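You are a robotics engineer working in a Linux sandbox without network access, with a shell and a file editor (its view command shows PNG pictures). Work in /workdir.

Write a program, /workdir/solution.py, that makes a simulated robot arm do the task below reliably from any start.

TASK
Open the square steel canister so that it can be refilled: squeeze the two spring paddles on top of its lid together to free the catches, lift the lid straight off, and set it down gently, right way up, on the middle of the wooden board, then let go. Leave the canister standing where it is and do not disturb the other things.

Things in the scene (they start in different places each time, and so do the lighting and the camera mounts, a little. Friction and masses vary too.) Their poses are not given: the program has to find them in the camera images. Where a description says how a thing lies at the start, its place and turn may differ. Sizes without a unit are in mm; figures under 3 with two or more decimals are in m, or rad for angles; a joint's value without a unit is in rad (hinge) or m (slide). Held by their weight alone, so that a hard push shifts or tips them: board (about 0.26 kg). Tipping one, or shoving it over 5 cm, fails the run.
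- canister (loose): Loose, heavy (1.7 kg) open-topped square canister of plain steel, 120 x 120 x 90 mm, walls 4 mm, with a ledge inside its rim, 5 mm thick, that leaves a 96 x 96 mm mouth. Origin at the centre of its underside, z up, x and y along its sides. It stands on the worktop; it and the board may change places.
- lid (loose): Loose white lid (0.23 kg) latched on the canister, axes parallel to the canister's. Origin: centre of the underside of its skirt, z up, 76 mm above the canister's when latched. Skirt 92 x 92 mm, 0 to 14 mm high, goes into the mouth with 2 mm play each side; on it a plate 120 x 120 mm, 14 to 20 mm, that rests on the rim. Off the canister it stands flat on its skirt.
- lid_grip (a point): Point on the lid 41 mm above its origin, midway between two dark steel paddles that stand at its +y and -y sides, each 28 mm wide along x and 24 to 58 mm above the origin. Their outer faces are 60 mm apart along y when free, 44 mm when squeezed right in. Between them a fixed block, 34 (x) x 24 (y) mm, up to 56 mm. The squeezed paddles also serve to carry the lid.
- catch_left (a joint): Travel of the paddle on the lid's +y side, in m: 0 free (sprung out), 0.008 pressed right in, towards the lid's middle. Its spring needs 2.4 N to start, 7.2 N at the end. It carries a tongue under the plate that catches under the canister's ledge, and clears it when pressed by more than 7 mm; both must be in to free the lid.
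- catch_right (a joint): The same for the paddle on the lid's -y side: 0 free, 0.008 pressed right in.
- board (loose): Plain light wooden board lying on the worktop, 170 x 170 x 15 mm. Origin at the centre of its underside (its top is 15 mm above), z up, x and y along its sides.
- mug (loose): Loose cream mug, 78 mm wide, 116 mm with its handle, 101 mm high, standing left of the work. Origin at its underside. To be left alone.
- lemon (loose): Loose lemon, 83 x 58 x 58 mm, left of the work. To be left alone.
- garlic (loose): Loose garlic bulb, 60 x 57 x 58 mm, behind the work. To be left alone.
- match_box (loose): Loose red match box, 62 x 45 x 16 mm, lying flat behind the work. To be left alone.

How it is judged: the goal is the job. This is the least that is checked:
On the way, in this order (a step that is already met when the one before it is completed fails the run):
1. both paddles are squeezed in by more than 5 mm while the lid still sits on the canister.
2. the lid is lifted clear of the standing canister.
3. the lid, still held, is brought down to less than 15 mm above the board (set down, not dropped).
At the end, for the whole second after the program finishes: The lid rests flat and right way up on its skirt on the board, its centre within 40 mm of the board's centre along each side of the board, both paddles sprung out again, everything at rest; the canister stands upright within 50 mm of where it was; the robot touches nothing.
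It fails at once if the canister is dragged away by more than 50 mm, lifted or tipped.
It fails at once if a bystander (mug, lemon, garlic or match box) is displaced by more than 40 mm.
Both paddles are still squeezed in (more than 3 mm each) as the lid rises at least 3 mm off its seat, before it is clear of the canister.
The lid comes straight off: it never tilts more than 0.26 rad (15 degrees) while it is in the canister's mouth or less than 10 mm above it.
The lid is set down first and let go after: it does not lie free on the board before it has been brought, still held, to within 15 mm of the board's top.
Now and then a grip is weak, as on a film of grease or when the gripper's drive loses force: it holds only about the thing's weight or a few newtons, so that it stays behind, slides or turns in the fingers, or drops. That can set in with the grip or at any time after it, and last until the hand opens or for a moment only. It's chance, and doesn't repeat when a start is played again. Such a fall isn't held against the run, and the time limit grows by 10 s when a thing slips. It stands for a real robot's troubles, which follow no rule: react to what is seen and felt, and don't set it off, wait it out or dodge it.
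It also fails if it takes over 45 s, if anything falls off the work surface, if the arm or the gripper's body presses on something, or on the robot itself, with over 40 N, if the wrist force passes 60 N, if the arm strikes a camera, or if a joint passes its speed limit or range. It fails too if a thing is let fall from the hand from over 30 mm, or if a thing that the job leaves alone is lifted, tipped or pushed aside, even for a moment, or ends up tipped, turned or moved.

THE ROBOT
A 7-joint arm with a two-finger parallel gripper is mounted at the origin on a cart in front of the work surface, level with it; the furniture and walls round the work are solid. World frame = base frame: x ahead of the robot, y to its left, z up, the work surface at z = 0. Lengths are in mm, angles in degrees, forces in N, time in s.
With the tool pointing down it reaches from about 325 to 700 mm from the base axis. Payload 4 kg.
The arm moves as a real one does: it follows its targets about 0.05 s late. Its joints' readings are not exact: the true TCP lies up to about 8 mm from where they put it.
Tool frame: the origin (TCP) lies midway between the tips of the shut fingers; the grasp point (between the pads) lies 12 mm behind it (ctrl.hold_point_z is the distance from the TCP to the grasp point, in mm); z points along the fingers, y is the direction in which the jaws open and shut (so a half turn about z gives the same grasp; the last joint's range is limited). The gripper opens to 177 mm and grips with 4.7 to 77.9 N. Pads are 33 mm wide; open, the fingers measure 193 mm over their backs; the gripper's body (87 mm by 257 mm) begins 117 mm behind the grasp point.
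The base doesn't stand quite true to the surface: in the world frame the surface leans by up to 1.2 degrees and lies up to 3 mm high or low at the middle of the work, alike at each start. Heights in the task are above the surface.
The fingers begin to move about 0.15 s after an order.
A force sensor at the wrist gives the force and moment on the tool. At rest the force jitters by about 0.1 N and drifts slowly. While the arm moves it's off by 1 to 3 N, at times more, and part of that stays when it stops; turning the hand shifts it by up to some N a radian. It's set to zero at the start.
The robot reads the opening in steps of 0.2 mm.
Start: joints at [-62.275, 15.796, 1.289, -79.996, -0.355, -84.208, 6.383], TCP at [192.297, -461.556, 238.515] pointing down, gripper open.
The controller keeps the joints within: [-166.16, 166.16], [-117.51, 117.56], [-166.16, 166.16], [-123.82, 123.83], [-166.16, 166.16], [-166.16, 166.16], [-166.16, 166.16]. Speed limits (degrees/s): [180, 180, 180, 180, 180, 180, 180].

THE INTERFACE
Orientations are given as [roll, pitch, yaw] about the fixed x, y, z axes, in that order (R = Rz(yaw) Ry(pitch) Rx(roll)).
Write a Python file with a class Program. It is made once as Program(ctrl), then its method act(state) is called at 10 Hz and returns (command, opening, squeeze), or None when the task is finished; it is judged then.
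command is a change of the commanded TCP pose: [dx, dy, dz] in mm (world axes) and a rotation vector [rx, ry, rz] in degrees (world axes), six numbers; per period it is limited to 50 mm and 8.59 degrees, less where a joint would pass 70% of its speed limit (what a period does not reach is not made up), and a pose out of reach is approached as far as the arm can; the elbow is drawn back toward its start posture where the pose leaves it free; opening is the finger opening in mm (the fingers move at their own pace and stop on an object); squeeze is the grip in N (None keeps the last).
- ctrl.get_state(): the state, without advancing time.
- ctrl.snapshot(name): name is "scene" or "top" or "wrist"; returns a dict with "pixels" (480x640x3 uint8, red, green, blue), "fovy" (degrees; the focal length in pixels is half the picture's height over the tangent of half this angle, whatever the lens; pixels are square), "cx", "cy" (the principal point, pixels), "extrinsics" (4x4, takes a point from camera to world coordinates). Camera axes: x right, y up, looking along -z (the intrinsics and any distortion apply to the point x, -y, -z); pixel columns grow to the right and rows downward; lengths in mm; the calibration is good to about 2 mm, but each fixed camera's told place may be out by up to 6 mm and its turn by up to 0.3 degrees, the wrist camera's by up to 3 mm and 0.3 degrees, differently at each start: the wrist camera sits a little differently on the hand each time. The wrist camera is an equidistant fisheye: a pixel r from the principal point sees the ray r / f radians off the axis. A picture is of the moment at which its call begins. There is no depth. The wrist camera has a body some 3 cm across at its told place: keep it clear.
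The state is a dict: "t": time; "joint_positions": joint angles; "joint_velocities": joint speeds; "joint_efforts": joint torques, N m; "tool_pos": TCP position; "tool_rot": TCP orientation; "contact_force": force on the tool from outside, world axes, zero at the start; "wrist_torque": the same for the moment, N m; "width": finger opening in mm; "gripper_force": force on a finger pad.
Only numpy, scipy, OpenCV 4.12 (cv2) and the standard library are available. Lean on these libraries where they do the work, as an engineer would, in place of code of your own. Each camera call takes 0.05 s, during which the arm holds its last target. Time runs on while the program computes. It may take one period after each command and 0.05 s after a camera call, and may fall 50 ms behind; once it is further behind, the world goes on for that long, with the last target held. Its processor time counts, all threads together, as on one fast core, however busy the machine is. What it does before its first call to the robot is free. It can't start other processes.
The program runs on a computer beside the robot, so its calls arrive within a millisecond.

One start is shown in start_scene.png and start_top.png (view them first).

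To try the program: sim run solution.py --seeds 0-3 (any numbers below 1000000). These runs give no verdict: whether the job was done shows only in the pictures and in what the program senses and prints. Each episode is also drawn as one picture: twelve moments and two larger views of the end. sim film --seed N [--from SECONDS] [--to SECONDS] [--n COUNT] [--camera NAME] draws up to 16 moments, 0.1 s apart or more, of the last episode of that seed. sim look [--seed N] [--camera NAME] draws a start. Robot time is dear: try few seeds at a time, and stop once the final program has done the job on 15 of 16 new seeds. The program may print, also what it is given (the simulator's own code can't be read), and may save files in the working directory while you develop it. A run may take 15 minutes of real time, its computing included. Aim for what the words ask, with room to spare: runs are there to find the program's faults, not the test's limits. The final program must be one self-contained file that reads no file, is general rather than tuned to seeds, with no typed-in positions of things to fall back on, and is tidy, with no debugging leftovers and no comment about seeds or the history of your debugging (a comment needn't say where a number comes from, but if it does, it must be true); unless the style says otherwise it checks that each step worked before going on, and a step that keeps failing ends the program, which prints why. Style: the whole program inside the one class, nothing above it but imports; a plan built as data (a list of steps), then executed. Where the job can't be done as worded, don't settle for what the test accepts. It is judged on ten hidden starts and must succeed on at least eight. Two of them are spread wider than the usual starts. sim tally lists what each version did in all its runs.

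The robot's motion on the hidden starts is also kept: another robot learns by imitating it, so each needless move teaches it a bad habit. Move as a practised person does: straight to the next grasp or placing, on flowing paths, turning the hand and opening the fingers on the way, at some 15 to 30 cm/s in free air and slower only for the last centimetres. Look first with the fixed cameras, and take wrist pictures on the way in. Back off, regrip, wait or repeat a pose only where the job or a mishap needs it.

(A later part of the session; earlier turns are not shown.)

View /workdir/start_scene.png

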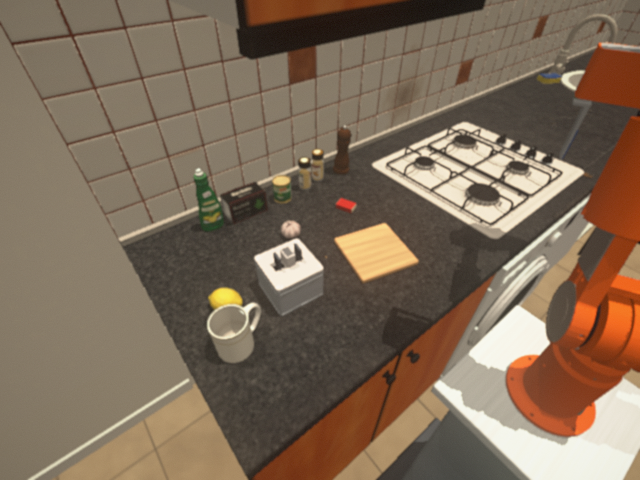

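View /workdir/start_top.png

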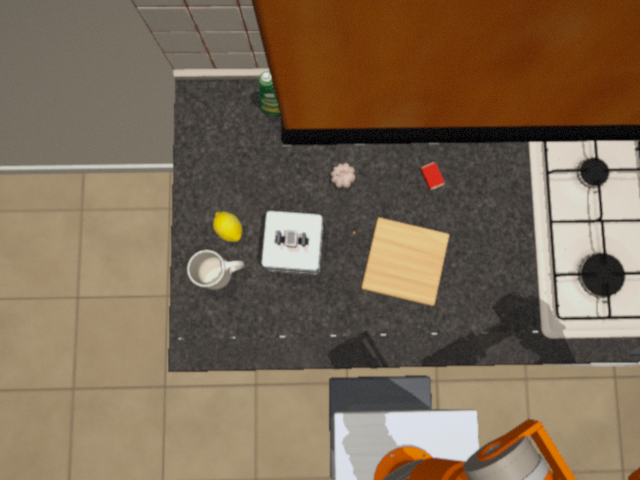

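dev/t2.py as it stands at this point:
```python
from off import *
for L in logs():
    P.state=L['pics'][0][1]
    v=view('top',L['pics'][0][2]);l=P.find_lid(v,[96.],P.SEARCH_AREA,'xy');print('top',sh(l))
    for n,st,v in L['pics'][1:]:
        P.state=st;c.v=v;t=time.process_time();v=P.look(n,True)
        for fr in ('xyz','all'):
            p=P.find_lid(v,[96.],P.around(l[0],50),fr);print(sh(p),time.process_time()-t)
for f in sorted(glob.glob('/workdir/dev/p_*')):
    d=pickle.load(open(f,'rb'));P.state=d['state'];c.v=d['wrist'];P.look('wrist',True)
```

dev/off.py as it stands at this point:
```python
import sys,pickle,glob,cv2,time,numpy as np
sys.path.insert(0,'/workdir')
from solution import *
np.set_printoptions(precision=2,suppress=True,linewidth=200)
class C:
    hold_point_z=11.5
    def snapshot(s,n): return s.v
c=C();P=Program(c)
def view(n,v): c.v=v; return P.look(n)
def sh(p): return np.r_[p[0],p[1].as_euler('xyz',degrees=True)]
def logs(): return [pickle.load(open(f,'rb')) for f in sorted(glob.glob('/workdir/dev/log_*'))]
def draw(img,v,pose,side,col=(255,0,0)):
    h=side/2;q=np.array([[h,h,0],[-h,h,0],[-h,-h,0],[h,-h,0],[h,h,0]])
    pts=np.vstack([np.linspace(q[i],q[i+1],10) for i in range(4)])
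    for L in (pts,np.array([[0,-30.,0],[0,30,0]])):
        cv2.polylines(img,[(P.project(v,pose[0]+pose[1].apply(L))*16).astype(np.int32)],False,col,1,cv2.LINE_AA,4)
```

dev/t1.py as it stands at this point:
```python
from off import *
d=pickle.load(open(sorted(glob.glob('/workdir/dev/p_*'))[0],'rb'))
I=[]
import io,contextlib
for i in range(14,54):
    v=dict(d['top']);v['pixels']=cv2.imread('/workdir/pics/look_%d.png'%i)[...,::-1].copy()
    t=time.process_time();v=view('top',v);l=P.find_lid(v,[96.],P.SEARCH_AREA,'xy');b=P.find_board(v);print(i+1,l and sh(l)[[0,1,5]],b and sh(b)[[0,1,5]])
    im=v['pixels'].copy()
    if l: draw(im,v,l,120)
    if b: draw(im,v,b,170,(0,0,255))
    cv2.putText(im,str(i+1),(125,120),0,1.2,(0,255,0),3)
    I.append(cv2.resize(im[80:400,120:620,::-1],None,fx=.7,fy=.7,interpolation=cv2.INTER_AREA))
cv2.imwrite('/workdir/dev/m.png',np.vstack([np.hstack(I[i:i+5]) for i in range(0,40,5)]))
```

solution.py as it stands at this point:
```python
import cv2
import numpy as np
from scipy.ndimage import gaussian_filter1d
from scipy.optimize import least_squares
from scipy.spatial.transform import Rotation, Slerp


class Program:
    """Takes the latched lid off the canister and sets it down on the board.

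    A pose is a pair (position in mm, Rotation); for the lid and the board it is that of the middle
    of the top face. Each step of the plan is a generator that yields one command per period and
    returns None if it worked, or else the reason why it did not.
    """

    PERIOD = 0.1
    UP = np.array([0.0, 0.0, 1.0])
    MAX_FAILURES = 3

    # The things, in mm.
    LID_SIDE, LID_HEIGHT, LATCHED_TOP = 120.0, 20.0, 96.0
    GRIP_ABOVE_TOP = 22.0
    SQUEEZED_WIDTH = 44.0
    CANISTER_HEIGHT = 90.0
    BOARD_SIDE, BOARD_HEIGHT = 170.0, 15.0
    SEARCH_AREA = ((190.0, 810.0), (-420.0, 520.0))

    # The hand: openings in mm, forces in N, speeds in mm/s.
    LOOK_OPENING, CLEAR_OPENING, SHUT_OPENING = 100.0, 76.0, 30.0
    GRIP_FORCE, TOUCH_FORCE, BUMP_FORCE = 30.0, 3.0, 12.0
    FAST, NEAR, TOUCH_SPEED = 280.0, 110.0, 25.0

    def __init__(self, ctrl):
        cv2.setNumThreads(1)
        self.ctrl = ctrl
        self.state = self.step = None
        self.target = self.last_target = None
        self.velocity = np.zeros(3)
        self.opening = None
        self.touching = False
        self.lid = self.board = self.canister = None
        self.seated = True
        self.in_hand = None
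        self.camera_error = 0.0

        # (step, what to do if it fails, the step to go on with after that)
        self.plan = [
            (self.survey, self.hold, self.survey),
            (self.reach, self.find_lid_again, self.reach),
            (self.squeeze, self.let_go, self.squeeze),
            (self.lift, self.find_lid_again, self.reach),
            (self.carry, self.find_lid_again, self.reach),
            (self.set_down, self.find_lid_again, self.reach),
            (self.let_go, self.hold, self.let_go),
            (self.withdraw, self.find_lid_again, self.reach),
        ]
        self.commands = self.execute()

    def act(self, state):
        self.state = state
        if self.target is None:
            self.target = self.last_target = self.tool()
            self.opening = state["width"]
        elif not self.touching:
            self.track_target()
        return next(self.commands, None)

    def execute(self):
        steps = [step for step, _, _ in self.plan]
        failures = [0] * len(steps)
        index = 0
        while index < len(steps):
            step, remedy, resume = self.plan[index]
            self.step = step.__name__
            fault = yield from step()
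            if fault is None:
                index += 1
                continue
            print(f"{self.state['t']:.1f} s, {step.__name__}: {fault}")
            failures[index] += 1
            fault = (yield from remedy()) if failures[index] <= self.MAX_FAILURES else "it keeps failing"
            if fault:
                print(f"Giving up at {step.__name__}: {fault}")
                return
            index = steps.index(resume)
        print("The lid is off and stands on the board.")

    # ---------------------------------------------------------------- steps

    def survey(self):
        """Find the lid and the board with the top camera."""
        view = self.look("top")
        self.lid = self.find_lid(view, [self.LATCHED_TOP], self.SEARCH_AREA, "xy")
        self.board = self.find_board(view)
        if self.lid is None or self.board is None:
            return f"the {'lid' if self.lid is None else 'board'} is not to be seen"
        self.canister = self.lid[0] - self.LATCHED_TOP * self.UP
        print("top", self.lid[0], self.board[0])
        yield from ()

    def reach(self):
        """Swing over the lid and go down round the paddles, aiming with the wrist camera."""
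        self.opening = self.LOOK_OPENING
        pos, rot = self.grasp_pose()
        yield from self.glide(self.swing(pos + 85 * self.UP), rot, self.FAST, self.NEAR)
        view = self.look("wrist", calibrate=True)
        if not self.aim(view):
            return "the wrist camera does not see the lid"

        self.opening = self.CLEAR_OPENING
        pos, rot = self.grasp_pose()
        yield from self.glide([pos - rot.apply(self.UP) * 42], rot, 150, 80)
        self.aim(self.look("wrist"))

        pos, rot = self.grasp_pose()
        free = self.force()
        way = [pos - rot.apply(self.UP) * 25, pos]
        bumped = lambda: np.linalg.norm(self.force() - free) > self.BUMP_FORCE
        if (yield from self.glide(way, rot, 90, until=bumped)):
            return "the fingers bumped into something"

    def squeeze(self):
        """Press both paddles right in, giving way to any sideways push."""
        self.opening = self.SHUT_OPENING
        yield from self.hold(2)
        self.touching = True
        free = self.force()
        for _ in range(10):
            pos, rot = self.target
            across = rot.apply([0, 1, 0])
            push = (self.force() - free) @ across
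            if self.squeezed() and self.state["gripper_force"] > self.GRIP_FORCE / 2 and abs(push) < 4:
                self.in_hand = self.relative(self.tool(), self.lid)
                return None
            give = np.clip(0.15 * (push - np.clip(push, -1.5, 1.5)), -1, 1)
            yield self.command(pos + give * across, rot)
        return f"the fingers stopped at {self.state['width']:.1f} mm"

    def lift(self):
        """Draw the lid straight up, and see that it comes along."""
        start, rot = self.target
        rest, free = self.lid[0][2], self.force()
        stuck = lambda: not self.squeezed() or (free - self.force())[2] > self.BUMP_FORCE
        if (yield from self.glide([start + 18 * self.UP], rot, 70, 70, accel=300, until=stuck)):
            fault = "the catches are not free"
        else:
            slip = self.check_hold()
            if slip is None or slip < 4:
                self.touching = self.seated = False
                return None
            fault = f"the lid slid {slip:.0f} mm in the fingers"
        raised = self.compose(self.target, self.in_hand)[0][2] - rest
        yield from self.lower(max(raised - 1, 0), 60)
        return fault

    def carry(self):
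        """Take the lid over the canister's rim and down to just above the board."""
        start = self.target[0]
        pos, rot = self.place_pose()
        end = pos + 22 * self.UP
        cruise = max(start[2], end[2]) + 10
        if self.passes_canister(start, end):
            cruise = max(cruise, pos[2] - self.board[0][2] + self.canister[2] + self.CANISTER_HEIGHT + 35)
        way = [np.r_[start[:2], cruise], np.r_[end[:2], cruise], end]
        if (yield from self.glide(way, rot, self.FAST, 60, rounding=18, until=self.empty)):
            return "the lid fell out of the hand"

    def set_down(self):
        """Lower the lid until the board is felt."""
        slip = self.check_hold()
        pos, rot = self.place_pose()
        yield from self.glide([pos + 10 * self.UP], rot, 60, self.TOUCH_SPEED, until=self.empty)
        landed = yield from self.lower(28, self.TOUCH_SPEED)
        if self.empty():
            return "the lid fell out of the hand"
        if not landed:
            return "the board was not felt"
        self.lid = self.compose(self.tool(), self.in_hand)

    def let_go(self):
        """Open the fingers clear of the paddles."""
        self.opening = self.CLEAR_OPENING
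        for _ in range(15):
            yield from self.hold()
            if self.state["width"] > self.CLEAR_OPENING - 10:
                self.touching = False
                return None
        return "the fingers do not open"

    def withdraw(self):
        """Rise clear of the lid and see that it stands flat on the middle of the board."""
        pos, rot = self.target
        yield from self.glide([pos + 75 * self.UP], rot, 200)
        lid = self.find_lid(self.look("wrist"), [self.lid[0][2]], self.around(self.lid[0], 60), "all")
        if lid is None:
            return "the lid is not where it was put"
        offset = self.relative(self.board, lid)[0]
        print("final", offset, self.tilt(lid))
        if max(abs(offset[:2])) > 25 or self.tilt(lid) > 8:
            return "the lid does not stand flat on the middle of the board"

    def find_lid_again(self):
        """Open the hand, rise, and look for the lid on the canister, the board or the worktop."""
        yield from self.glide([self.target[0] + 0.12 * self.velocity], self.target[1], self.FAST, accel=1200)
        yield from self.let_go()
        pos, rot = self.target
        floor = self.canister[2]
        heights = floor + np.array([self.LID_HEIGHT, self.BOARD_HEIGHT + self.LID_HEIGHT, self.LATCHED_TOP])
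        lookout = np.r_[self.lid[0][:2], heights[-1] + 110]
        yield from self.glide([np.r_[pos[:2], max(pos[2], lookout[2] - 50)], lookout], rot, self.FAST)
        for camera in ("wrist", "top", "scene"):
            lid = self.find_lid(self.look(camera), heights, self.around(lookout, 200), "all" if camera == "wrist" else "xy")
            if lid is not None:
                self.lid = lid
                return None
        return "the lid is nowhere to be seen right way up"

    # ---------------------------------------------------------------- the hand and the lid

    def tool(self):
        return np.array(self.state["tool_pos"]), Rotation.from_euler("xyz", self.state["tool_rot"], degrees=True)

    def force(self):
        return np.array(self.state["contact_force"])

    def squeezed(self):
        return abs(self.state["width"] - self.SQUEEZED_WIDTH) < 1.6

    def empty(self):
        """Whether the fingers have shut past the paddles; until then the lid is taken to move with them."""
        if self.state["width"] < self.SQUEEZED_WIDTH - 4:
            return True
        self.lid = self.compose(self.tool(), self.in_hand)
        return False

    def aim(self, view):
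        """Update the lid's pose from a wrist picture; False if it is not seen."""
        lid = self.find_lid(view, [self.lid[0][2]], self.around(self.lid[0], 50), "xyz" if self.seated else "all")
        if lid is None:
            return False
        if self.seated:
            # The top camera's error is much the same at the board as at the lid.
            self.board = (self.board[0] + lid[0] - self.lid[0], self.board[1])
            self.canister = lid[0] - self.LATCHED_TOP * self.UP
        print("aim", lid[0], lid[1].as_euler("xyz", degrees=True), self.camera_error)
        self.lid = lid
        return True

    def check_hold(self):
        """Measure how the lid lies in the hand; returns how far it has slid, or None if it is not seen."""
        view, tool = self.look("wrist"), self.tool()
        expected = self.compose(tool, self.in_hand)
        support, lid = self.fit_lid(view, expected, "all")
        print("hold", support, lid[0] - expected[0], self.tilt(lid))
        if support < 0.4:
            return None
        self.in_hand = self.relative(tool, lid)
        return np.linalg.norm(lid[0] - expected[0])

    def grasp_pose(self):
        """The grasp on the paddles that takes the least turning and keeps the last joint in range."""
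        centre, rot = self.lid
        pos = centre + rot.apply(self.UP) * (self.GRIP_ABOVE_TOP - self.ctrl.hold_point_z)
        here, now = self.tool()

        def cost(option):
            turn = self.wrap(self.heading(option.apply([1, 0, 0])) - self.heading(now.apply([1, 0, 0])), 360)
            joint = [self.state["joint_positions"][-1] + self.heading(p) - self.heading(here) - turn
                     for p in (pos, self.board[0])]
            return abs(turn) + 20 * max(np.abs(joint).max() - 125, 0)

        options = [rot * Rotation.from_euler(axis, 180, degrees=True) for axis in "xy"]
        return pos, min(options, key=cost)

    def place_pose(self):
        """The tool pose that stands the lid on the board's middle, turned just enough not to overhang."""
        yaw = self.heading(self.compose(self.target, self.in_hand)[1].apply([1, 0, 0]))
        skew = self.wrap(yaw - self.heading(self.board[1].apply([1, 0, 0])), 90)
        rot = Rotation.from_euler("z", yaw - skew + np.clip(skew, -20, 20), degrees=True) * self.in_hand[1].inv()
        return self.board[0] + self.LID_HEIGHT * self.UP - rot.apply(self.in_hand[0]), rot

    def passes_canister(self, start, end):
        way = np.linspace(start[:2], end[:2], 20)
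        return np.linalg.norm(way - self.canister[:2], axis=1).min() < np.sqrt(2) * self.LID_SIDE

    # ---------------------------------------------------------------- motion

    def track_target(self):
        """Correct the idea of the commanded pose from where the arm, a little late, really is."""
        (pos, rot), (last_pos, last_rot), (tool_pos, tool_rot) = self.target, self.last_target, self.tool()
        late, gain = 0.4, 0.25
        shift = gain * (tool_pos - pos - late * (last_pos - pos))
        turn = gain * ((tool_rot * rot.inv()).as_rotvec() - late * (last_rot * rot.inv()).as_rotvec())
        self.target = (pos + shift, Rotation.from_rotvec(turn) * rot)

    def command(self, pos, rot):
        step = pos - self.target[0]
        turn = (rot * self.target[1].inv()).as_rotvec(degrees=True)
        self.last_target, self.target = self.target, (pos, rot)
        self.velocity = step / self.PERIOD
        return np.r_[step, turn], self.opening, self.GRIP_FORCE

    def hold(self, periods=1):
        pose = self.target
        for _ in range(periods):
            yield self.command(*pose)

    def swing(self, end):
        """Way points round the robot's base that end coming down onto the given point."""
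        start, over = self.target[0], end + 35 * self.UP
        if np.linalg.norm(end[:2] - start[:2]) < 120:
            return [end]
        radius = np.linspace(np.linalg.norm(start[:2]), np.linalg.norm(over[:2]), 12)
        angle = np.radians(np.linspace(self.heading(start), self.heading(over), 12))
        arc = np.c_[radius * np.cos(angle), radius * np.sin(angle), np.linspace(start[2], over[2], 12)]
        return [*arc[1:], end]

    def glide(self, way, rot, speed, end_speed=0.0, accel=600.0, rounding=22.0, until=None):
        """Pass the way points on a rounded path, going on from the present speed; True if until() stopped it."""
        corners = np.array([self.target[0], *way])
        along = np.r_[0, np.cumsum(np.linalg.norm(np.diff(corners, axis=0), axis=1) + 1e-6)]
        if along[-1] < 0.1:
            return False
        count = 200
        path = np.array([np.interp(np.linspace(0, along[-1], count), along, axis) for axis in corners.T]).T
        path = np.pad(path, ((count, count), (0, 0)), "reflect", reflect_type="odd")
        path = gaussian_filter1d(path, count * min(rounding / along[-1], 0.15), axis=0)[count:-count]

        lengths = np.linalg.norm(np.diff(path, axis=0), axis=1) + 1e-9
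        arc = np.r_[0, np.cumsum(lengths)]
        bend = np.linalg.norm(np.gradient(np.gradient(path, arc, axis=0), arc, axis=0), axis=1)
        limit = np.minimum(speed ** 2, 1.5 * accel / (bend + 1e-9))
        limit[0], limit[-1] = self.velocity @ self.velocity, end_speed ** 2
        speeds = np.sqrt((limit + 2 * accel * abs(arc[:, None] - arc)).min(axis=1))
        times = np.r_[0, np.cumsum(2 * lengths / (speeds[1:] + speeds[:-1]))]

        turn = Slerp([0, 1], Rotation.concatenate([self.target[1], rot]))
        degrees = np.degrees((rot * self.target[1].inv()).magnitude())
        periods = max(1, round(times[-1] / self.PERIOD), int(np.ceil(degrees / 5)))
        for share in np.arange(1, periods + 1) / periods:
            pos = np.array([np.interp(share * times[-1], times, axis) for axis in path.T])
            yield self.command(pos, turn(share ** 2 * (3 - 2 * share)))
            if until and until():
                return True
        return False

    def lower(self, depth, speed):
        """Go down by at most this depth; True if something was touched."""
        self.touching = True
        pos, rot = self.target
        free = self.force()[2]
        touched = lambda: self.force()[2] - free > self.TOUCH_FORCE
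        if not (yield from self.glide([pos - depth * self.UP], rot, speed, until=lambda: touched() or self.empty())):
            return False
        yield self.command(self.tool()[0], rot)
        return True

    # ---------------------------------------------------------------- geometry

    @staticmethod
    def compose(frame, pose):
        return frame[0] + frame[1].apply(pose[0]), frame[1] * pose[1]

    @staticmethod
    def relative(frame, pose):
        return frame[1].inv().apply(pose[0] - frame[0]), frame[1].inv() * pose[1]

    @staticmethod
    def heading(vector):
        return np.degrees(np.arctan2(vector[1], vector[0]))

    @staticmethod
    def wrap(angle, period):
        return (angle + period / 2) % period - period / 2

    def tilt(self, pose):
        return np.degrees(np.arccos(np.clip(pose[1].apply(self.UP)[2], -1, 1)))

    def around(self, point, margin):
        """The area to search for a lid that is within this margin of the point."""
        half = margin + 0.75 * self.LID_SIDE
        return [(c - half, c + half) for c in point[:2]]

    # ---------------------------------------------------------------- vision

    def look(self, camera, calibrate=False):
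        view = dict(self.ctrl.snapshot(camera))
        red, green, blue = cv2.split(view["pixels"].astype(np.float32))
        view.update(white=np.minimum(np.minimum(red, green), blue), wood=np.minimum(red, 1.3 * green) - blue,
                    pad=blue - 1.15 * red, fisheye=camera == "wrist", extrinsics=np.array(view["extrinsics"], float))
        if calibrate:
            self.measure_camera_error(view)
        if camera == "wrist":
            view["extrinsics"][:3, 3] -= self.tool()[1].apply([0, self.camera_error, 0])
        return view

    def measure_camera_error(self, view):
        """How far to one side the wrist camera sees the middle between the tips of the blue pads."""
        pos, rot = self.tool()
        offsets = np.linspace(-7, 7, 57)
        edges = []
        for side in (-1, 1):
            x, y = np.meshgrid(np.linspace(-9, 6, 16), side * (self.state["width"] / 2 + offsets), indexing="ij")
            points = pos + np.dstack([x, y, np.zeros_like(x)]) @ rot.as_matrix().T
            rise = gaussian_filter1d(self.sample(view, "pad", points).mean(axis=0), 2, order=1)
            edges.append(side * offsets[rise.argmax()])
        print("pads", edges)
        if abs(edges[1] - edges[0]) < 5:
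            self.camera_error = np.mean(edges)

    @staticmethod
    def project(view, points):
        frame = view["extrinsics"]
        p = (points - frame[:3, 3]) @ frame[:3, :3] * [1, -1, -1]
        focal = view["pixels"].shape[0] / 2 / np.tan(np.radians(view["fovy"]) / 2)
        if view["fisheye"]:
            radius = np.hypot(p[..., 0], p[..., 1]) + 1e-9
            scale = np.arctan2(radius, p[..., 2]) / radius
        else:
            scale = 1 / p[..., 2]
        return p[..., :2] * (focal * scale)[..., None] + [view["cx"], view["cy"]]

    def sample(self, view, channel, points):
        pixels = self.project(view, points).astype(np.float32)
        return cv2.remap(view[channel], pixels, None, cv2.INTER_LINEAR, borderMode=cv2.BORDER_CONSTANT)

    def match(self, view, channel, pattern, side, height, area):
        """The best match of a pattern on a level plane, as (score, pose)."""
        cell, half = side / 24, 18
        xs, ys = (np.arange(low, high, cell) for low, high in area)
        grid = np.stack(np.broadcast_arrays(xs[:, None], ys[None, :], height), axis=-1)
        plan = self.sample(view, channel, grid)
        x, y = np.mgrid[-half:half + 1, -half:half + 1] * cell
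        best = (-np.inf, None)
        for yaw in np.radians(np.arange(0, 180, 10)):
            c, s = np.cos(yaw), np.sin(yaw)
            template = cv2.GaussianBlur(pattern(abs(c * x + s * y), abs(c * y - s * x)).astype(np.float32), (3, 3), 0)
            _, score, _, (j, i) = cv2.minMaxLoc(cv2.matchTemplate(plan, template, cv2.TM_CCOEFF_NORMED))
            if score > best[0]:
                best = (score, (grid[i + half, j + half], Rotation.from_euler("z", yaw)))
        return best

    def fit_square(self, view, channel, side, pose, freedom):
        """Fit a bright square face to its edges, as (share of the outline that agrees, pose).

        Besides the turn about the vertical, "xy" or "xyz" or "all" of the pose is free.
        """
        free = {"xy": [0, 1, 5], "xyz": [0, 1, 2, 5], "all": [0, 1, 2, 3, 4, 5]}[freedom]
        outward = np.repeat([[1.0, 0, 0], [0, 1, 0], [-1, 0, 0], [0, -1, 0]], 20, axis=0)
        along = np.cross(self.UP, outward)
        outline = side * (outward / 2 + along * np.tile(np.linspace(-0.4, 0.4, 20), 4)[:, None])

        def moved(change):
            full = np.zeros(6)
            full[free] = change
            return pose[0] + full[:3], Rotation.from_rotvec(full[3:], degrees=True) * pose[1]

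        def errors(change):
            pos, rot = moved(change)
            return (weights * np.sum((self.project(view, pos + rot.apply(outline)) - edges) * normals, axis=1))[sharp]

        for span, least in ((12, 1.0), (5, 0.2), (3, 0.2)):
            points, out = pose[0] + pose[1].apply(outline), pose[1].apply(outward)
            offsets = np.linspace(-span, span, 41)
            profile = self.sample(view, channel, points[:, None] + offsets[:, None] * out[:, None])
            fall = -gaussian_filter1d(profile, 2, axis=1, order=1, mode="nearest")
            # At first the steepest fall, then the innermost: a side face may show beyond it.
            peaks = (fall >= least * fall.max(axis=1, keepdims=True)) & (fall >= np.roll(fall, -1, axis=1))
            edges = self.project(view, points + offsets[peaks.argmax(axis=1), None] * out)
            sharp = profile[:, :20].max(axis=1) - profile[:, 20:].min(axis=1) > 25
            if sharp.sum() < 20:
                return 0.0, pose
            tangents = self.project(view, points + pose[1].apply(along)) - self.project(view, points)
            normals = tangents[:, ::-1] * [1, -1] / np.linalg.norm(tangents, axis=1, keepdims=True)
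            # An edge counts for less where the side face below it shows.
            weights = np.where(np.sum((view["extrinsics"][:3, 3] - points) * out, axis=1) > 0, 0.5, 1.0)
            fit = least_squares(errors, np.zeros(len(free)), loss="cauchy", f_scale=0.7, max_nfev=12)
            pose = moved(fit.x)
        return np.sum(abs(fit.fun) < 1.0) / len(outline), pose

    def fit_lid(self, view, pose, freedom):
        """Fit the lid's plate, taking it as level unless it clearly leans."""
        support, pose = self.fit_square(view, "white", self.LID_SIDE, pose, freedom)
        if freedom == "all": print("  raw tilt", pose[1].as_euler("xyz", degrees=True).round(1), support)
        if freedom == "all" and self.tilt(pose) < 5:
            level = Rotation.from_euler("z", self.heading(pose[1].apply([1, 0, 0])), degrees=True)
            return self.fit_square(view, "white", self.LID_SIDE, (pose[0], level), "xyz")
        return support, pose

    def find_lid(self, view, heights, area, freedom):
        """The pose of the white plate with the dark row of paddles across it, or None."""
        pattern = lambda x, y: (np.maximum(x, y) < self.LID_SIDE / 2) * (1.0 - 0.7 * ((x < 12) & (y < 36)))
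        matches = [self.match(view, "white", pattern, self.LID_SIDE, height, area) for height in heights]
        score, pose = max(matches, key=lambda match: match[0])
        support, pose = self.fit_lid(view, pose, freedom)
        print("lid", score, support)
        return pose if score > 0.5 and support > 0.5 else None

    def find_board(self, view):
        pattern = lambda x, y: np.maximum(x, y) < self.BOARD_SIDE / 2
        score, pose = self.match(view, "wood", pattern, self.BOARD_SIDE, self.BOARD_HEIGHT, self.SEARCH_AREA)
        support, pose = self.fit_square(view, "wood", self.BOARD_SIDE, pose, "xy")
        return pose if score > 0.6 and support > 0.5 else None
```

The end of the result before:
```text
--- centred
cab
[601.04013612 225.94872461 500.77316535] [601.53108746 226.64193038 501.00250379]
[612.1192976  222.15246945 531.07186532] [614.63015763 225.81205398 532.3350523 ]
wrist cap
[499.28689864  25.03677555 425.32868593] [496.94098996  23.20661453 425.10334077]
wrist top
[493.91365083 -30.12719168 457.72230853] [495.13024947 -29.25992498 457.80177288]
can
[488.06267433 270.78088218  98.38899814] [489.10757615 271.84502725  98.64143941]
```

```bash
cd /workdir; cat > solution.py <<'E'
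import cv2
import numpy as np
from scipy.ndimage import gaussian_filter1d
from scipy.optimize import least_squares
from scipy.spatial.transform import Rotation, Slerp


class Program:
    """Takes the latched lid off the canister and sets it down on the board.

    A pose is a pair (position in mm, Rotation); for the lid and the board it is that of the middle
    of the top face. Each step of the plan is a generator that yields one command per period and
    returns None if it worked, or else the reason why it did not.
    """

    PERIOD = 0.1
    UP = np.array([0.0, 0.0, 1.0])
    MAX_FAILURES = 3

    # The things, in mm.
    LID_SIDE, LID_HEIGHT, SKIRT_SIDE, LATCHED_TOP = 120.0, 20.0, 92.0, 96.0
    GRIP_ABOVE_TOP, SQUEEZED_WIDTH = 22.0, 44.0
    CANISTER_HEIGHT = 90.0
    BOARD_SIDE, BOARD_HEIGHT = 170.0, 15.0

    # The robot and the fixed furniture, in mm.
    START_TCP = np.array([192.297, -461.556, 238.515])
    SEARCH_AREA = ((190.0, 810.0), (-420.0, 520.0))
    SURFACE_SLOPE = np.array([0.0, 0.014])
    CABINET_FRONT, CABINET_LEFT = 600.0, 228.0
    WRIST_HEIGHT, WRIST_LENGTH, WRIST_ROOM = 385.0, 90.0, 70.0
    INNER_RADIUS = 380.0

    # The hand: openings in mm, forces in N, speeds in mm/s.
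    LOOK_OPENING, CLEAR_OPENING, SHUT_OPENING = 100.0, 76.0, 30.0
    GRIP_FORCE, TOUCH_FORCE, BUMP_FORCE = 24.0, 2.5, 12.0
    FAST, NEAR, TOUCH_SPEED = 280.0, 110.0, 15.0

    def __init__(self, ctrl):
        cv2.setNumThreads(1)
        self.ctrl = ctrl
        self.state = self.step = None
        self.target, self.velocity, self.opening = None, np.zeros(3), None
        self.lid = self.board = self.canister = None
        self.latched = True
        self.grasp_yaw = self.lean = self.place_yaw = self.in_hand = None
        self.camera_error = 0.0

        # (step, what to do if it fails, the step to go on with after that)
        self.plan = [
            (self.survey, self.hold, self.survey),
            (self.reach, self.find_lid_again, self.reach),
            (self.close_in, self.find_lid_again, self.reach),
            (self.squeeze, self.let_go, self.close_in),
            (self.lift, self.put_back, self.close_in),
            (self.carry, self.find_lid_again, self.reach),
            (self.set_down, self.find_lid_again, self.reach),
            (self.let_go, self.hold, self.let_go),
            (self.withdraw, self.find_lid_again, self.reach),
        ]
        self.commands = self.execute()

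    def act(self, state):
        self.state = state
        if self.target is None:
            self.target = (self.START_TCP, self.hand(self.yaw(self.tool()), 0))
            self.opening = state["width"]
        self.track_target()
        return next(self.commands, None)

    def execute(self):
        steps = [step for step, _, _ in self.plan]
        failures = [0] * len(steps)
        index = 0
        while index < len(steps):
            step, remedy, resume = self.plan[index]
            self.step = step.__name__
            fault = yield from step()
            if fault is None:
                index += 1
                continue
            print(f"{self.state['t']:.1f} s, {self.step}: {fault}")
            failures[index] += 1
            fault = (yield from remedy()) if failures[index] <= self.MAX_FAILURES else "it keeps failing"
            if fault:
                print(f"Giving up at {self.step}: {fault}")
                return
            index = steps.index(resume)
        print("The lid is off and stands on the board.")

    # ---------------------------------------------------------------- steps

    def survey(self):
        """Find the lid and the board with the top camera."""
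        view = self.look("top")
        self.lid = self.find_lid(view, [self.LATCHED_TOP], self.SEARCH_AREA, "xy")
        self.board = self.find_board(view)
        if self.lid is None or self.board is None:
            return f"the {'lid' if self.lid is None else 'board'} is not to be seen"
        self.canister = self.lid[0] - self.LATCHED_TOP * self.UP
        self.board[0][2] += self.SURFACE_SLOPE @ (self.board[0] - self.canister)[:2]
        print("top", self.lid[0], self.board[0]) #DBG
        yield from ()

    def reach(self):
        """Swing over the lid and start down, aiming with the wrist camera."""
        self.opening = self.LOOK_OPENING
        self.choose_grasp()
        pos, rot = self.grasp_pose()
        yield from self.glide(self.swing(pos + 90 * self.UP), rot, self.FAST, self.NEAR)
        if not self.aim(self.look("wrist", calibrate=True)):
            return "the wrist camera does not see the lid"
        self.opening = self.CLEAR_OPENING
        pos, rot = self.grasp_pose()
        normal = self.lid[1].apply(self.UP)
        way = [self.target[0] + 0.08 * self.velocity, pos + 50 * normal, pos + 42 * normal]
        yield from self.glide(way, rot, self.NEAR, 80)

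    def close_in(self):
        """Take a last look and bring the fingers down beside the paddles."""
        if not self.aim(self.look("wrist")):
            return "the wrist camera does not see the lid"
        pos, rot = self.grasp_pose()
        normal, free = self.lid[1].apply(self.UP), self.force()
        way = [pos + 0.6 * normal * ((self.target[0] - pos) @ normal), pos]
        bumped = lambda: np.linalg.norm(self.force() - free) > self.BUMP_FORCE
        if (yield from self.glide(way, rot, 90, accel=400, until=bumped)):
            return "the fingers bumped into something"

    def squeeze(self):
        """Press both paddles right in, giving way to any sideways push."""
        self.opening = self.SHUT_OPENING
        yield from self.hold(2)
        free = self.force()
        for _ in range(10):
            pos, rot = self.target
            across = rot.apply([0, 1, 0])
            push = (self.force() - free) @ across
            if self.squeezed() and self.state["gripper_force"] > self.GRIP_FORCE / 2 and abs(push) < 4:
                self.in_hand = self.relative(self.tool(), self.lid)
                return None
            give = np.clip(0.15 * (push - np.clip(push, -1.5, 1.5)), -1, 1)
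            yield self.command(pos + give * across, rot)
        return f"the paddles are not squeezed in (fingers at {self.state['width']:.1f} mm)"

    def lift(self):
        """Draw the lid straight up, and see that it comes along."""
        self.latched = False
        (start, rot), free = self.target, self.force()
        stuck = lambda: not self.squeezed() or (free - self.force())[2] > self.BUMP_FORCE
        if (yield from self.glide([start + 18 * self.UP], rot, 70, 70, accel=300, until=stuck)):
            return "the paddles sprang out or the lid is caught"
        slip = self.check_hold()
        if slip is not None and slip > 4:
            return f"the lid slid {slip:.0f} mm in the fingers"

    def carry(self):
        """Take the lid over the canister's rim and down towards the board."""
        start = self.target[0]
        pos, rot = self.place_pose()
        end = pos + 35 * self.UP
        cruise = max(start[2], end[2]) + 10
        if self.passes_canister(start, end):
            rim = self.canister[2] + self.CANISTER_HEIGHT
            cruise = max(cruise, pos[2] - self.board[0][2] + rim + 35)
        way = [np.r_[start[:2], cruise], np.r_[end[:2], cruise], end]
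        if (yield from self.glide(way, rot, self.FAST, 90, rounding=18, until=self.dropped)):
            return "the lid fell out of the hand"

    def set_down(self):
        """Lower the lid until the board is felt."""
        seen = self.check_hold() is not None
        pos, rot = self.place_pose()
        edge = self.SKIRT_SIDE / 2 * np.sin(np.radians(self.tilt(self.lid)))
        near = pos + (7 + edge) * self.UP
        if seen and near[2] < self.target[0][2]:
            yield from self.glide([near], rot, 100, self.TOUCH_SPEED, accel=400, until=self.dropped)
        if not self.dropped() and not (yield from self.lower(pos[2] - 15, self.TOUCH_SPEED)):
            return "the board was not felt"
        print("touch", self.target[0][2] - pos[2], self.board[0] - self.canister) #DBG
        if self.dropped():
            return "the lid fell out of the hand"

    def let_go(self):
        """Open the fingers clear of the paddles."""
        self.opening = self.CLEAR_OPENING
        for _ in range(15):
            yield from self.hold()
            if self.state["width"] > self.CLEAR_OPENING - 12:
                return None
        return "the fingers do not open"

    def withdraw(self):
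        """Rise clear of the lid and see that it stands flat on the middle of the board."""
        pos, rot = self.target
        yield from self.glide([pos + 75 * self.UP], rot, 200)
        top = self.board[0][2] + self.LID_HEIGHT
        lid = self.find_lid(self.look("wrist"), [top], self.around(self.board[0], 60), "all")
        if lid is None:
            return "the lid is not where it was put"
        offset = self.relative(self.board, lid)[0]
        print("final", offset, self.tilt(lid)) #DBG
        if max(abs(offset[:2])) > 25 or self.tilt(lid) > 8:
            return "the lid does not stand flat on the middle of the board"

    # ---------------------------------------------------------------- remedies

    def put_back(self):
        """Lower the lid to where it was lifted from and open the hand for a fresh grip."""
        rest = self.lid_rest
        raised = self.compose(self.target, self.in_hand)[0][2] - rest[0][2]
        yield from self.lower(self.target[0][2] - raised, 30)
        self.lid = rest
        return (yield from self.let_go())

    def find_lid_again(self):
        """Open the hand, rise, and look for the lid on the canister, the board or the worktop."""
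        self.opening = self.LOOK_OPENING
        pos, rot = self.target
        floor = self.board[0][2] - self.BOARD_HEIGHT
        heights = [floor + self.LID_HEIGHT, self.board[0][2] + self.LID_HEIGHT, self.canister[2] + self.LATCHED_TOP]
        lookout = np.r_[self.lid[0][:2], heights[-1] + 100]
        brake = pos + 0.1 * self.velocity * [1, 1, 0]
        way = [brake, np.r_[brake[:2], max(pos[2], lookout[2] - 50)], lookout]
        yield from self.glide(way, rot, self.FAST, accel=900)
        for camera, freedom in (("wrist", "all"), ("top", "xy"), ("scene", "xy")):
            lid = self.find_lid(self.look(camera), heights, self.around(lookout, 200), freedom)
            if lid is not None:
                self.lid = lid
                return None
        return "the lid is nowhere to be seen right way up"

    # ---------------------------------------------------------------- the hand and the lid

    def tool(self):
        return np.array(self.state["tool_pos"]), Rotation.from_euler("xyz", self.state["tool_rot"], degrees=True)

    def force(self):
        return np.array(self.state["contact_force"])

    def squeezed(self):
        return -4 < self.state["width"] - self.SQUEEZED_WIDTH < 1

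    def dropped(self):
        """Whether the fingers have shut past the paddles; until then the lid is taken to move with them."""
        if self.state["width"] < self.SQUEEZED_WIDTH - 6:
            return True
        self.lid = self.compose(self.tool(), self.in_hand)
        return False

    def aim(self, view):
        """Update the lid's pose from a wrist picture; False if it is not seen."""
        lid = self.find_lid(view, [self.lid[0][2]], self.around(self.lid[0], 50), "xyz" if self.latched else "all")
        if lid is None:
            return False
        if self.latched:
            # The top camera's error is much the same at the board as at the lid.
            self.board = (self.board[0] + lid[0] - self.lid[0], self.board[1])
            self.canister = lid[0] - self.LATCHED_TOP * self.UP
        print("aim", lid[0], lid[1].as_euler("xyz", degrees=True), self.camera_error) #DBG
        self.lid = self.lid_rest = lid
        return True

    def check_hold(self):
        """Measure where the lid is in the hand; returns how far it has slid, or None if it is not seen."""
        view, tool = self.look("wrist"), self.tool()
        expected = self.compose(tool, self.in_hand)[0]
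        lid = self.find_lid(view, [expected[2] - 5], self.around(expected, 25), "all")
        if lid is None:
            return None
        print("hold", lid[0] - expected, self.tilt(lid)) #DBG
        self.lid, self.in_hand = lid, (self.relative(tool, lid)[0], self.in_hand[1])
        return np.linalg.norm(lid[0] - expected)

    def choose_grasp(self):
        """Choose the hand's yaw at the lid and at the board, and its lean about the line of the jaws.

        It turns and leans as little as it can while the lid does not overhang the board, the last
        joint stays in range and the wrist keeps clear of the wall cabinet.
        """
        here, now = self.tool()[0], self.yaw(self.tool())
        first = now + self.wrap(self.yaw(self.lid) - now, 180)
        grid = np.meshgrid(first + np.array([0, -180, 180]), np.arange(-135, 136, 3), [0, -5, 5, -10, 10, -15, 15])
        grasp, turn, lean = (values.reshape(-1, 1) for values in grid)

        share = np.linspace(0, 1, 12)
        ease = self.ease(share)
        path = np.vstack([np.linspace(here, self.lid[0], 12), np.linspace(self.lid[0], self.board[0], 12)])
        yaws = np.hstack([now + (grasp - now) * ease, grasp + turn * ease])
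        leans = lean * np.r_[ease, np.ones(12)]
        bearings = self.heading(path.T)
        joint = self.state["joint_positions"][-1] + bearings - bearings[0] - (yaws - now)

        wrist = path[:, 0] + 1j * path[:, 1] + self.WRIST_HEIGHT * np.sin(np.radians(leans)) * np.exp(1j * np.radians(yaws))
        ends = np.hstack([wrist, wrist + self.WRIST_LENGTH * np.exp(1j * np.radians(bearings + 100))])
        before, beside = self.CABINET_FRONT - ends.real, ends.imag - self.CABINET_LEFT
        room = np.hypot(before.clip(0), beside.clip(0)) + np.maximum(before, beside).clip(None, 0)
        skew = abs(self.wrap(grasp + turn - self.yaw(self.board), 90))

        excess = lambda values: values.max(axis=1, keepdims=True).clip(0)
        cost = (0.5 * abs(grasp - now) + abs(turn) + 8 * abs(lean)
                + 30 * (excess(self.WRIST_ROOM - room) + excess(abs(joint) - 145) + excess(skew - 20)))
        best = cost.argmin()
        self.grasp_yaw, self.lean, self.place_yaw = grasp[best, 0], lean[best, 0], (grasp + turn)[best, 0]
        print("choice", self.grasp_yaw, self.lean, self.place_yaw, room[best].min(), abs(joint[best]).max()) #DBG

    def grasp_pose(self):
        centre, rot = self.lid
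        flip = 180 * round((self.grasp_yaw - self.yaw(self.lid)) / 180)
        hand = rot * self.hand(flip, self.lean)
        return centre + self.GRIP_ABOVE_TOP * rot.apply(self.UP) + self.ctrl.hold_point_z * hand.apply(self.UP), hand

    def place_pose(self):
        """The tool pose that stands the lid on the middle of the board."""
        rot = self.hand(self.place_yaw, self.lean)
        return self.board[0] + self.LID_HEIGHT * self.UP - rot.apply(self.in_hand[0]), rot

    def passes_canister(self, start, end):
        way = np.linspace(start[:2], end[:2], 20)
        return np.linalg.norm(way - self.canister[:2], axis=1).min() < np.sqrt(2) * self.LID_SIDE

    # ---------------------------------------------------------------- motion

    def track_target(self):
        """Pull the idea of the commanded position back if the controller has not kept up with it."""
        pos, rot = self.target
        error = self.tool()[0] - (pos - 0.04 * self.velocity)
        self.target = (pos + 0.5 * (error - error.clip(-10, 10)), rot)

    def command(self, pos, rot):
        step = pos - self.target[0]
        turn = (rot * self.target[1].inv()).as_rotvec(degrees=True)
        self.target, self.velocity = (pos, rot), step / self.PERIOD
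        return np.r_[step, turn], self.opening, self.GRIP_FORCE

    def hold(self, periods=1):
        for _ in range(periods):
            yield self.command(*self.target)

    def swing(self, end):
        """Way points that keep off the robot's base and come down onto the given point."""
        start = self.target[0]
        if np.linalg.norm(end[:2] - start[:2]) < 120:
            return [end]
        way = np.linspace(start, end + 35 * self.UP, 8)[1:]
        least = min(self.INNER_RADIUS, np.linalg.norm(end[:2]))
        way[:, :2] *= np.maximum(1, least / np.linalg.norm(way[:, :2], axis=1, keepdims=True))
        return [*way, end]

    def glide(self, way, rot, speed, end_speed=0.0, accel=600.0, rounding=24.0, until=None):
        """Pass the way points on a rounded path, going on from the present speed; True if until() stopped it."""
        corners = np.array([self.target[0], *way])
        along = np.r_[0, np.cumsum(np.linalg.norm(np.diff(corners, axis=0), axis=1) + 1e-6)]
        if along[-1] < 0.1:
            return False
        count = 200
        path = np.array([np.interp(np.linspace(0, along[-1], count), along, axis) for axis in corners.T]).T
        path = np.pad(path, ((count, count), (0, 0)), "reflect", reflect_type="odd")
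        path = gaussian_filter1d(path, count * min(rounding / along[-1], 0.15), axis=0)[count:-count]

        lengths = np.linalg.norm(np.diff(path, axis=0), axis=1) + 1e-9
        arc = np.r_[0, np.cumsum(lengths)]
        bend = np.linalg.norm(np.gradient(np.gradient(path, arc, axis=0), arc, axis=0), axis=1)
        limit = np.minimum(speed ** 2, 1.5 * accel / (bend + 1e-9))
        limit[0], limit[-1] = self.velocity @ self.velocity, end_speed ** 2
        speeds = np.sqrt((limit + 2 * accel * abs(arc[:, None] - arc)).min(axis=1))
        times = np.r_[0, np.cumsum(2 * lengths / (speeds[1:] + speeds[:-1]))]

        first = self.target[1]
        turn = Slerp([0, 1], Rotation.concatenate([first, rot]))
        degrees = np.degrees((rot * first.inv()).magnitude())
        periods = max(1, round(times[-1] / self.PERIOD), int(np.ceil(degrees / 5)))
        for share in np.arange(1, periods + 1) / periods:
            pos = np.array([np.interp(share * times[-1], times, axis) for axis in path.T])
            yield self.command(pos, turn(self.ease(share)))
            if until and until():
                return True
        return False

    def lower(self, lowest, speed):
        """Take the held lid down, at most to this height of the TCP; True if it landed or was lost."""
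        (pos, rot), free = self.target, self.force()[2]
        landed = lambda: self.dropped() or self.force()[2] - free > self.TOUCH_FORCE
        if not (yield from self.glide([np.r_[pos[:2], min(lowest, pos[2])]], rot, speed, until=landed)):
            return False
        yield self.command(self.target[0] - 0.1 * self.velocity, rot)
        return True

    # ---------------------------------------------------------------- geometry

    @staticmethod
    def compose(frame, pose):
        return frame[0] + frame[1].apply(pose[0]), frame[1] * pose[1]

    @staticmethod
    def relative(frame, pose):
        return frame[1].inv().apply(pose[0] - frame[0]), frame[1].inv() * pose[1]

    @staticmethod
    def hand(yaw, lean):
        """The tool pointing down, with the wrist leaning towards the tool's x axis."""
        return Rotation.from_euler("xyz", [180, lean, yaw], degrees=True)

    @staticmethod
    def heading(vector):
        return np.degrees(np.arctan2(vector[1], vector[0]))

    @staticmethod
    def wrap(angle, period):
        return (angle + period / 2) % period - period / 2

    @staticmethod
    def ease(share):
        return share ** 2 * (3 - 2 * share)

    def yaw(self, pose):
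        return self.heading(pose[1].apply([1, 0, 0]))

    def tilt(self, pose):
        return np.degrees(np.arccos(np.clip(pose[1].apply(self.UP)[2], -1, 1)))

    def around(self, point, margin):
        """The area to search for a lid that is within this margin of the point."""
        half = margin + 0.75 * self.LID_SIDE
        return [(c - half, c + half) for c in point[:2]]

    # ---------------------------------------------------------------- vision

    def look(self, camera, calibrate=False):
        """A picture, with channels in which the white lid, the wood and the blue pads are bright."""
        view = dict(self.ctrl.snapshot(camera))
        red, green, blue = cv2.split(view["pixels"].astype(np.float32))
        view["white"] = (2 * cv2.min(cv2.min(red, green), blue) - cv2.max(cv2.max(red, green), blue)).clip(0)
        view["wood"] = cv2.min(red, 1.3 * green) - blue
        view["pad"] = blue - 1.15 * red
        view["fisheye"] = camera == "wrist"
        view["extrinsics"] = np.array(view["extrinsics"], float)
        if calibrate:
            self.measure_camera_error(view)
        if camera == "wrist":
            view["extrinsics"][:3, 3] -= self.tool()[1].apply([0, self.camera_error, 0])
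        return view

    def measure_camera_error(self, view):
        """How far to one side the wrist camera sees the middle between the tips of the pads."""
        pos, rot = self.tool()
        offsets = np.linspace(-7, 7, 57)
        edges = []
        for side in (-1, 1):
            x, y = np.meshgrid(np.linspace(-9, 6, 16), side * (self.state["width"] / 2 + offsets), indexing="ij")
            points = pos + np.dstack([x, y, np.zeros_like(x)]) @ rot.as_matrix().T
            rise = gaussian_filter1d(self.sample(view, "pad", points).mean(axis=0), 2, order=1)
            edges.append(side * offsets[rise.argmax()])
        print("pads", *edges) #DBG
        if abs(edges[1] - edges[0]) < 5:
            self.camera_error = np.mean(edges)

    @staticmethod
    def project(view, points):
        frame = view["extrinsics"]
        p = (points - frame[:3, 3]) @ frame[:3, :3] * [1, -1, -1]
        focal = view["pixels"].shape[0] / 2 / np.tan(np.radians(view["fovy"]) / 2)
        if view["fisheye"]:
            radius = np.hypot(p[..., 0], p[..., 1]) + 1e-9
            scale = np.arctan2(radius, p[..., 2]) / radius
        else:
            scale = 1 / p[..., 2]
        return p[..., :2] * (focal * scale)[..., None] + [view["cx"], view["cy"]]

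    def sample(self, view, channel, points):
        pixels = self.project(view, points).astype(np.float32)
        return cv2.remap(view[channel], pixels, None, cv2.INTER_LINEAR, borderMode=cv2.BORDER_CONSTANT)

    def match(self, view, channel, pattern, side, height, area):
        """The best match of a pattern on a level plane, as (score, pose)."""
        cell, half = side / 24, 18
        xs, ys = (np.arange(low, high, cell) for low, high in area)
        grid = np.stack(np.broadcast_arrays(xs[:, None], ys[None, :], height), axis=-1)
        plan = self.sample(view, channel, grid)
        x, y = np.mgrid[-half:half + 1, -half:half + 1] * cell
        best = (-np.inf, None)
        for yaw in np.radians(np.arange(0, 180, 10)):
            c, s = np.cos(yaw), np.sin(yaw)
            template = cv2.GaussianBlur(pattern(abs(c * x + s * y), abs(c * y - s * x)).astype(np.float32), (3, 3), 0)
            _, score, _, (j, i) = cv2.minMaxLoc(cv2.matchTemplate(plan, template, cv2.TM_CCOEFF_NORMED))
            if score > best[0]:
                best = (score, (grid[i + half, j + half], Rotation.from_euler("z", yaw)))
        return best

    def fit_square(self, view, channel, side, pose, freedom, faint=1.0):
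        """Fit a bright square face to its edges, as (share of the outline that agrees, pose).

        Besides the turn about the vertical, "xy", "xyz" or "all" of the pose is free. Once the fit
        is close, an edge is the innermost fall in brightness that has the share `faint` of the steepest.
        """
        free = {"xy": [0, 1, 5], "xyz": [0, 1, 2, 5], "all": [0, 1, 2, 3, 4, 5]}[freedom]
        outward = np.repeat([[1.0, 0, 0], [0, 1, 0], [-1, 0, 0], [0, -1, 0]], 20, axis=0)
        along = np.cross(self.UP, outward)
        outline = side * (outward / 2 + along * np.tile(np.linspace(-0.4, 0.4, 20), 4)[:, None])

        def moved(change):
            full = np.zeros(6)
            full[free] = change
            return pose[0] + full[:3], Rotation.from_rotvec(full[3:], degrees=True) * pose[1]

        def errors(change):
            pos, rot = moved(change)
            return (weights * np.sum((self.project(view, pos + rot.apply(outline)) - edges) * normals, axis=1))[sharp]

        for span, least in ((12, 1.0), (6, faint), (4, faint)):
            points, out = pose[0] + pose[1].apply(outline), pose[1].apply(outward)
            offsets = np.linspace(-span, span, 41)
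            profile = self.sample(view, channel, points[:, None] + offsets[:, None] * out[:, None])
            sharp = profile[:, :20].max(axis=1) - profile[:, 20:].min(axis=1) > 20
            if sharp.sum() < 20:
                return 0.0, pose
            fall = -gaussian_filter1d(profile, 2, axis=1, order=1, mode="nearest")
            peaks = (fall >= least * fall.max(axis=1, keepdims=True)) & (fall >= np.roll(fall, -1, axis=1))
            edges = self.project(view, points + offsets[peaks.argmax(axis=1), None] * out)
            tangents = self.project(view, points + pose[1].apply(along)) - self.project(view, points)
            normals = tangents[:, ::-1] * [1, -1] / np.linalg.norm(tangents, axis=1, keepdims=True)
            # An edge counts for less where the side face below it shows.
            weights = np.where(np.sum((view["extrinsics"][:3, 3] - points) * out, axis=1) > 0, 0.5, 1.0)
            fit = least_squares(errors, np.zeros(len(free)), loss="cauchy", f_scale=0.7, xtol=1e-2, max_nfev=12)
            pose = moved(fit.x)
        return np.sum(abs(fit.fun) < 1.0) / len(outline), pose

    def find_lid(self, view, heights, area, freedom):
        """The pose of the white plate with the dark row of paddles across it, or None.

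        It is taken as level unless it clearly leans.
        """
        pattern = lambda x, y: (np.maximum(x, y) < self.LID_SIDE / 2) * (1.0 - 0.7 * ((x < 12) & (y < 36)))
        matches = [self.match(view, "white", pattern, self.LID_SIDE, height, area) for height in heights]
        score, pose = max(matches, key=lambda match: match[0])
        support, pose = self.fit_square(view, "white", self.LID_SIDE, pose, freedom, faint=0.25)
        raw = self.tilt(pose) #DBG
        if freedom == "all" and self.tilt(pose) < 5:
            level = (pose[0], Rotation.from_euler("z", self.yaw(pose), degrees=True))
            support, pose = self.fit_square(view, "white", self.LID_SIDE, level, "xyz", faint=0.25)
        print("lid %.2f %.2f tilt %.1f" % (score, support, raw), end=" | ") #DBG
        return pose if score > 0.45 and support > 0.45 else None

    def find_board(self, view):
        pattern = lambda x, y: np.maximum(x, y) < self.BOARD_SIDE / 2
        score, pose = self.match(view, "wood", pattern, self.BOARD_SIDE, self.BOARD_HEIGHT, self.SEARCH_AREA)
        support, pose = self.fit_square(view, "wood", self.BOARD_SIDE, pose, "xy")
        print("board %.2f %.2f" % (score, support), end=" | ") #DBG
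        return pose if score > 0.6 and support > 0.45 else None
E
sed -i 's/range(14,54)/range(14,54)/' dev/t1.py; python3 dev/t1.py; cat > dev/t2.py <<'E'
from off import *
for f in sorted(glob.glob('/workdir/dev/old/log_*'))+sorted(glob.glob('/workdir/dev/log_*')):
    L=pickle.load(open(f,'rb'))
    for n,st,v in L['pics'][1:]:
        P.state=st;c.v=v;t=time.process_time();v=P.look(n)
        tp=st['tool_pos'];h=tp[2]-10 if st['width']<50 else (96 if st['t']<6 else 33)
        p=P.find_lid(v,[h],P.around(tp,50),'all');print(sh(p),time.process_time()-t)
E
python3 dev/t2.py
```

```text
lid 0.95 1.00 tilt 0.0 | board 0.97 0.99 | 15 [ 436.72 -184.73   52.02] [454.78 113.59  82.32]
lid 0.96 1.00 tilt 0.0 | board 0.96 0.99 | 16 [394.9  234.25 137.  ] [ 429.52 -174.34   15.37]
lid 0.80 0.99 tilt 0.0 | board 0.97 1.00 | 17 [ 501.21 -214.59   32.21] [443.01 195.18   5.24]
lid 0.97 0.99 tilt 0.0 | board 0.97 0.91 | 18 [456.55 195.59 101.21] [ 357.53 -187.78    2.97]
lid 0.97 1.00 tilt 0.0 | board 0.98 1.00 | 19 [445.9  235.88 137.2 ] [459.59 -75.7    1.89]
lid 0.92 0.99 tilt 0.0 | board 0.94 0.97 | 20 [498.75 194.24 103.71] [ 392.86 -122.31   22.27]
lid 0.96 1.00 tilt 0.0 | board 0.82 0.99 | 21 [ 463.38 -124.9    39.81] [377.96 263.18  69.81]
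lid 0.96 1.00 tilt 0.0 | board 0.96 0.99 | 22 [525.38 260.15 160.72] [ 447.82 -149.46   13.58]
lid 0.90 0.99 tilt 0.0 | board 0.95 1.00 | 23 [ 465.67 -149.78   21.63] [482.4  280.72  74.36]
lid 0.95 0.99 tilt 0.0 | board 0.96 1.00 | 24 [392.18 244.18  80.65] [410.06 -61.05  70.04]
lid 0.87 1.00 tilt 0.0 | board 0.99 1.00 | 25 [ 445.99 -176.26  116.43] [417.75  96.02  11.08]
lid 0.97 0.99 tilt 0.0 | board 0.98 1.00 | 26 [490.49 -51.05 101.44] [404.75 209.82  73.88]
lid 0.95 0.94 tilt 0.0 | board 0.97 1.00 | 27 [496.93 162.87   2.49] [465.02 -22.32  73.75]
lid 0.97 0.99 tilt 0.0 | board 0.95 1.00 | 28 [481.74  30.49 169.17] [347.74 262.87  20.79]
lid 0.97 1.00 tilt 0.0 | board 0.88 0.99 | 29 [417.01 -14.93  75.6 ] [444.36 205.06  83.31]
lid 0.94 1.00 tilt 0.0 | board 0.97 0.99 | 30 [ 416.78 -178.37  143.64] [398.4   86.82  70.19]
lid 0.95 0.99 tilt 0.0 | board 0.97 1.00 | 31 [465.2  168.77  85.09] [ 374.57 -161.88   74.17]
lid 0.97 1.00 tilt 0.0 | board 0.96 1.00 | 32 [508.63 230.25 161.47] [ 405.01 -148.86    6.93]
lid 0.97 1.00 tilt 0.0 | board 0.98 1.00 | 33 [451.41 196.23  61.65] [465.47 -81.52   1.58]
lid 0.95 1.00 tilt 0.0 | board 0.96 1.00 | 34 [ 409.79 -131.67   25.44] [477.37 298.58  19.03]
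lid 0.97 1.00 tilt 0.0 | board 0.98 1.00 | 35 [414.34  40.65  42.23] [ 382.7  -168.5    17.47]
lid 0.97 1.00 tilt 0.0 | board 0.97 1.00 | 36 [ 379.18 -168.55   59.97] [377.19  98.55  16.49]
lid 0.96 1.00 tilt 0.0 | board 0.97 1.00 | 37 [376.23 125.64  33.2 ] [ 360.65 -138.78   67.98]
lid 0.96 0.99 tilt 0.0 | board 0.94 1.00 | 38 [ 445.54 -191.19    6.71] [406.93 178.68  -1.5 ]
lid 0.96 1.00 tilt 0.0 | board 0.97 1.00 | 39 [365.82 198.75 163.2 ] [460.82 -70.57  77.43]
lid 0.96 1.00 tilt 0.0 | board 0.98 1.00 | 40 [406.18 140.01  45.64] [408.12 -75.15  80.39]
lid 0.98 1.00 tilt 0.0 | board 0.97 1.00 | 41 [369.45 -80.99 147.59] [431.28 140.91   3.06]
lid 0.83 1.00 tilt 0.0 | board 0.98 1.00 | 42 [ 440.4  -194.08   50.05] [401.7  159.15  10.46]
lid 0.86 1.00 tilt 0.0 | board 0.98 1.00 | 43 [ 387.82 -202.27   16.7 ] [425.4  125.72  79.29]
lid 0.74 0.99 tilt 0.0 | board 0.98 1.00 | 44 [ 375.01 -222.74   15.4 ] [465.31 197.46  82.11]
lid 0.90 1.00 tilt 0.0 | board 0.97 1.00 | 45 [ 446.11 -184.98   58.64] [400.63 187.5    3.97]
lid 0.96 1.00 tilt 0.0 | board 0.97 1.00 | 46 [ 424.14 -166.09  167.76] [431.16 113.36  12.3 ]
lid 0.97 1.00 tilt 0.0 | board 0.96 1.00 | 47 [477.56 -81.89 108.58] [605.15 255.03  17.03]
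lid 0.97 1.00 tilt 0.0 | board 0.99 0.89 | 48 [ 460.95 -165.45   52.06] [416.3   96.64   1.34]
lid 0.96 0.99 tilt 0.0 | board 0.98 1.00 | 49 [441.02 -96.87 162.17] [383.87 212.23  19.86]
lid 0.95 1.00 tilt 0.0 | board 0.93 0.99 | 50 [445.91  -8.92  22.97] [346.22 256.5    0.33]
lid 0.95 1.00 tilt 0.0 | board 0.97 1.00 | 51 [384.59 229.16 124.78] [ 377.81 -159.59    8.48]
lid 0.93 1.00 tilt 0.0 | board 0.97 1.00 | 52 [432.55 259.21  -3.05] [406.94   1.12  67.3 ]
lid 0.97 1.00 tilt 0.0 | board 0.98 1.00 | 53 [484.96  60.79 130.99] [ 438.23 -141.24    6.86]
lid 0.97 0.99 tilt 0.0 | board 0.98 1.00 | 54 [480.11 228.81  70.48] [ 374.28 -156.43   71.94]
lid 0.80 1.00 tilt 0.9 | [512.07 131.53 100.36   0.     0.   104.59] 0.056860274000000155
lid 0.75 0.88 tilt 1.1 | [512.07 131.68  99.32   0.     0.   104.7 ] 0.04796377299999999
lid 0.72 0.88 tilt 1.3 | [512.16 131.62  99.29   0.     0.   104.75] 0.05028330000000003
lid 0.79 1.00 tilt 1.3 | [ 431.14 -220.09   89.82    0.      0.     19.22] 0.061158936
lid 0.77 0.89 tilt 1.4 | [ 431.11 -219.76   89.6     0.      0.     19.05] 0.0674381690000001
lid 0.73 0.89 tilt 1.1 | [ 431.28 -219.48   90.94    0.      0.     19.06] 0.05800308799999998
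lid 0.79 0.88 tilt 1.5 | [494.33 262.57  99.19   0.     0.    53.34] 0.06035883700000011
lid 0.70 0.79 tilt 1.6 | [494.17 262.83  98.87   0.     0.    53.17] 0.05731221399999997
lid 0.64 0.84 tilt 1.4 | [495.54 264.06 112.5    0.     0.    53.35] 0.05315313200000005
lid 0.64 0.88 tilt 0.7 | [489.69 -94.56  63.44   0.     0.    65.76] 0.052207703999999966
lid 0.78 0.84 tilt 0.7 | [487.19 -95.42  33.83   0.     0.    65.57] 0.05037597000000016
```

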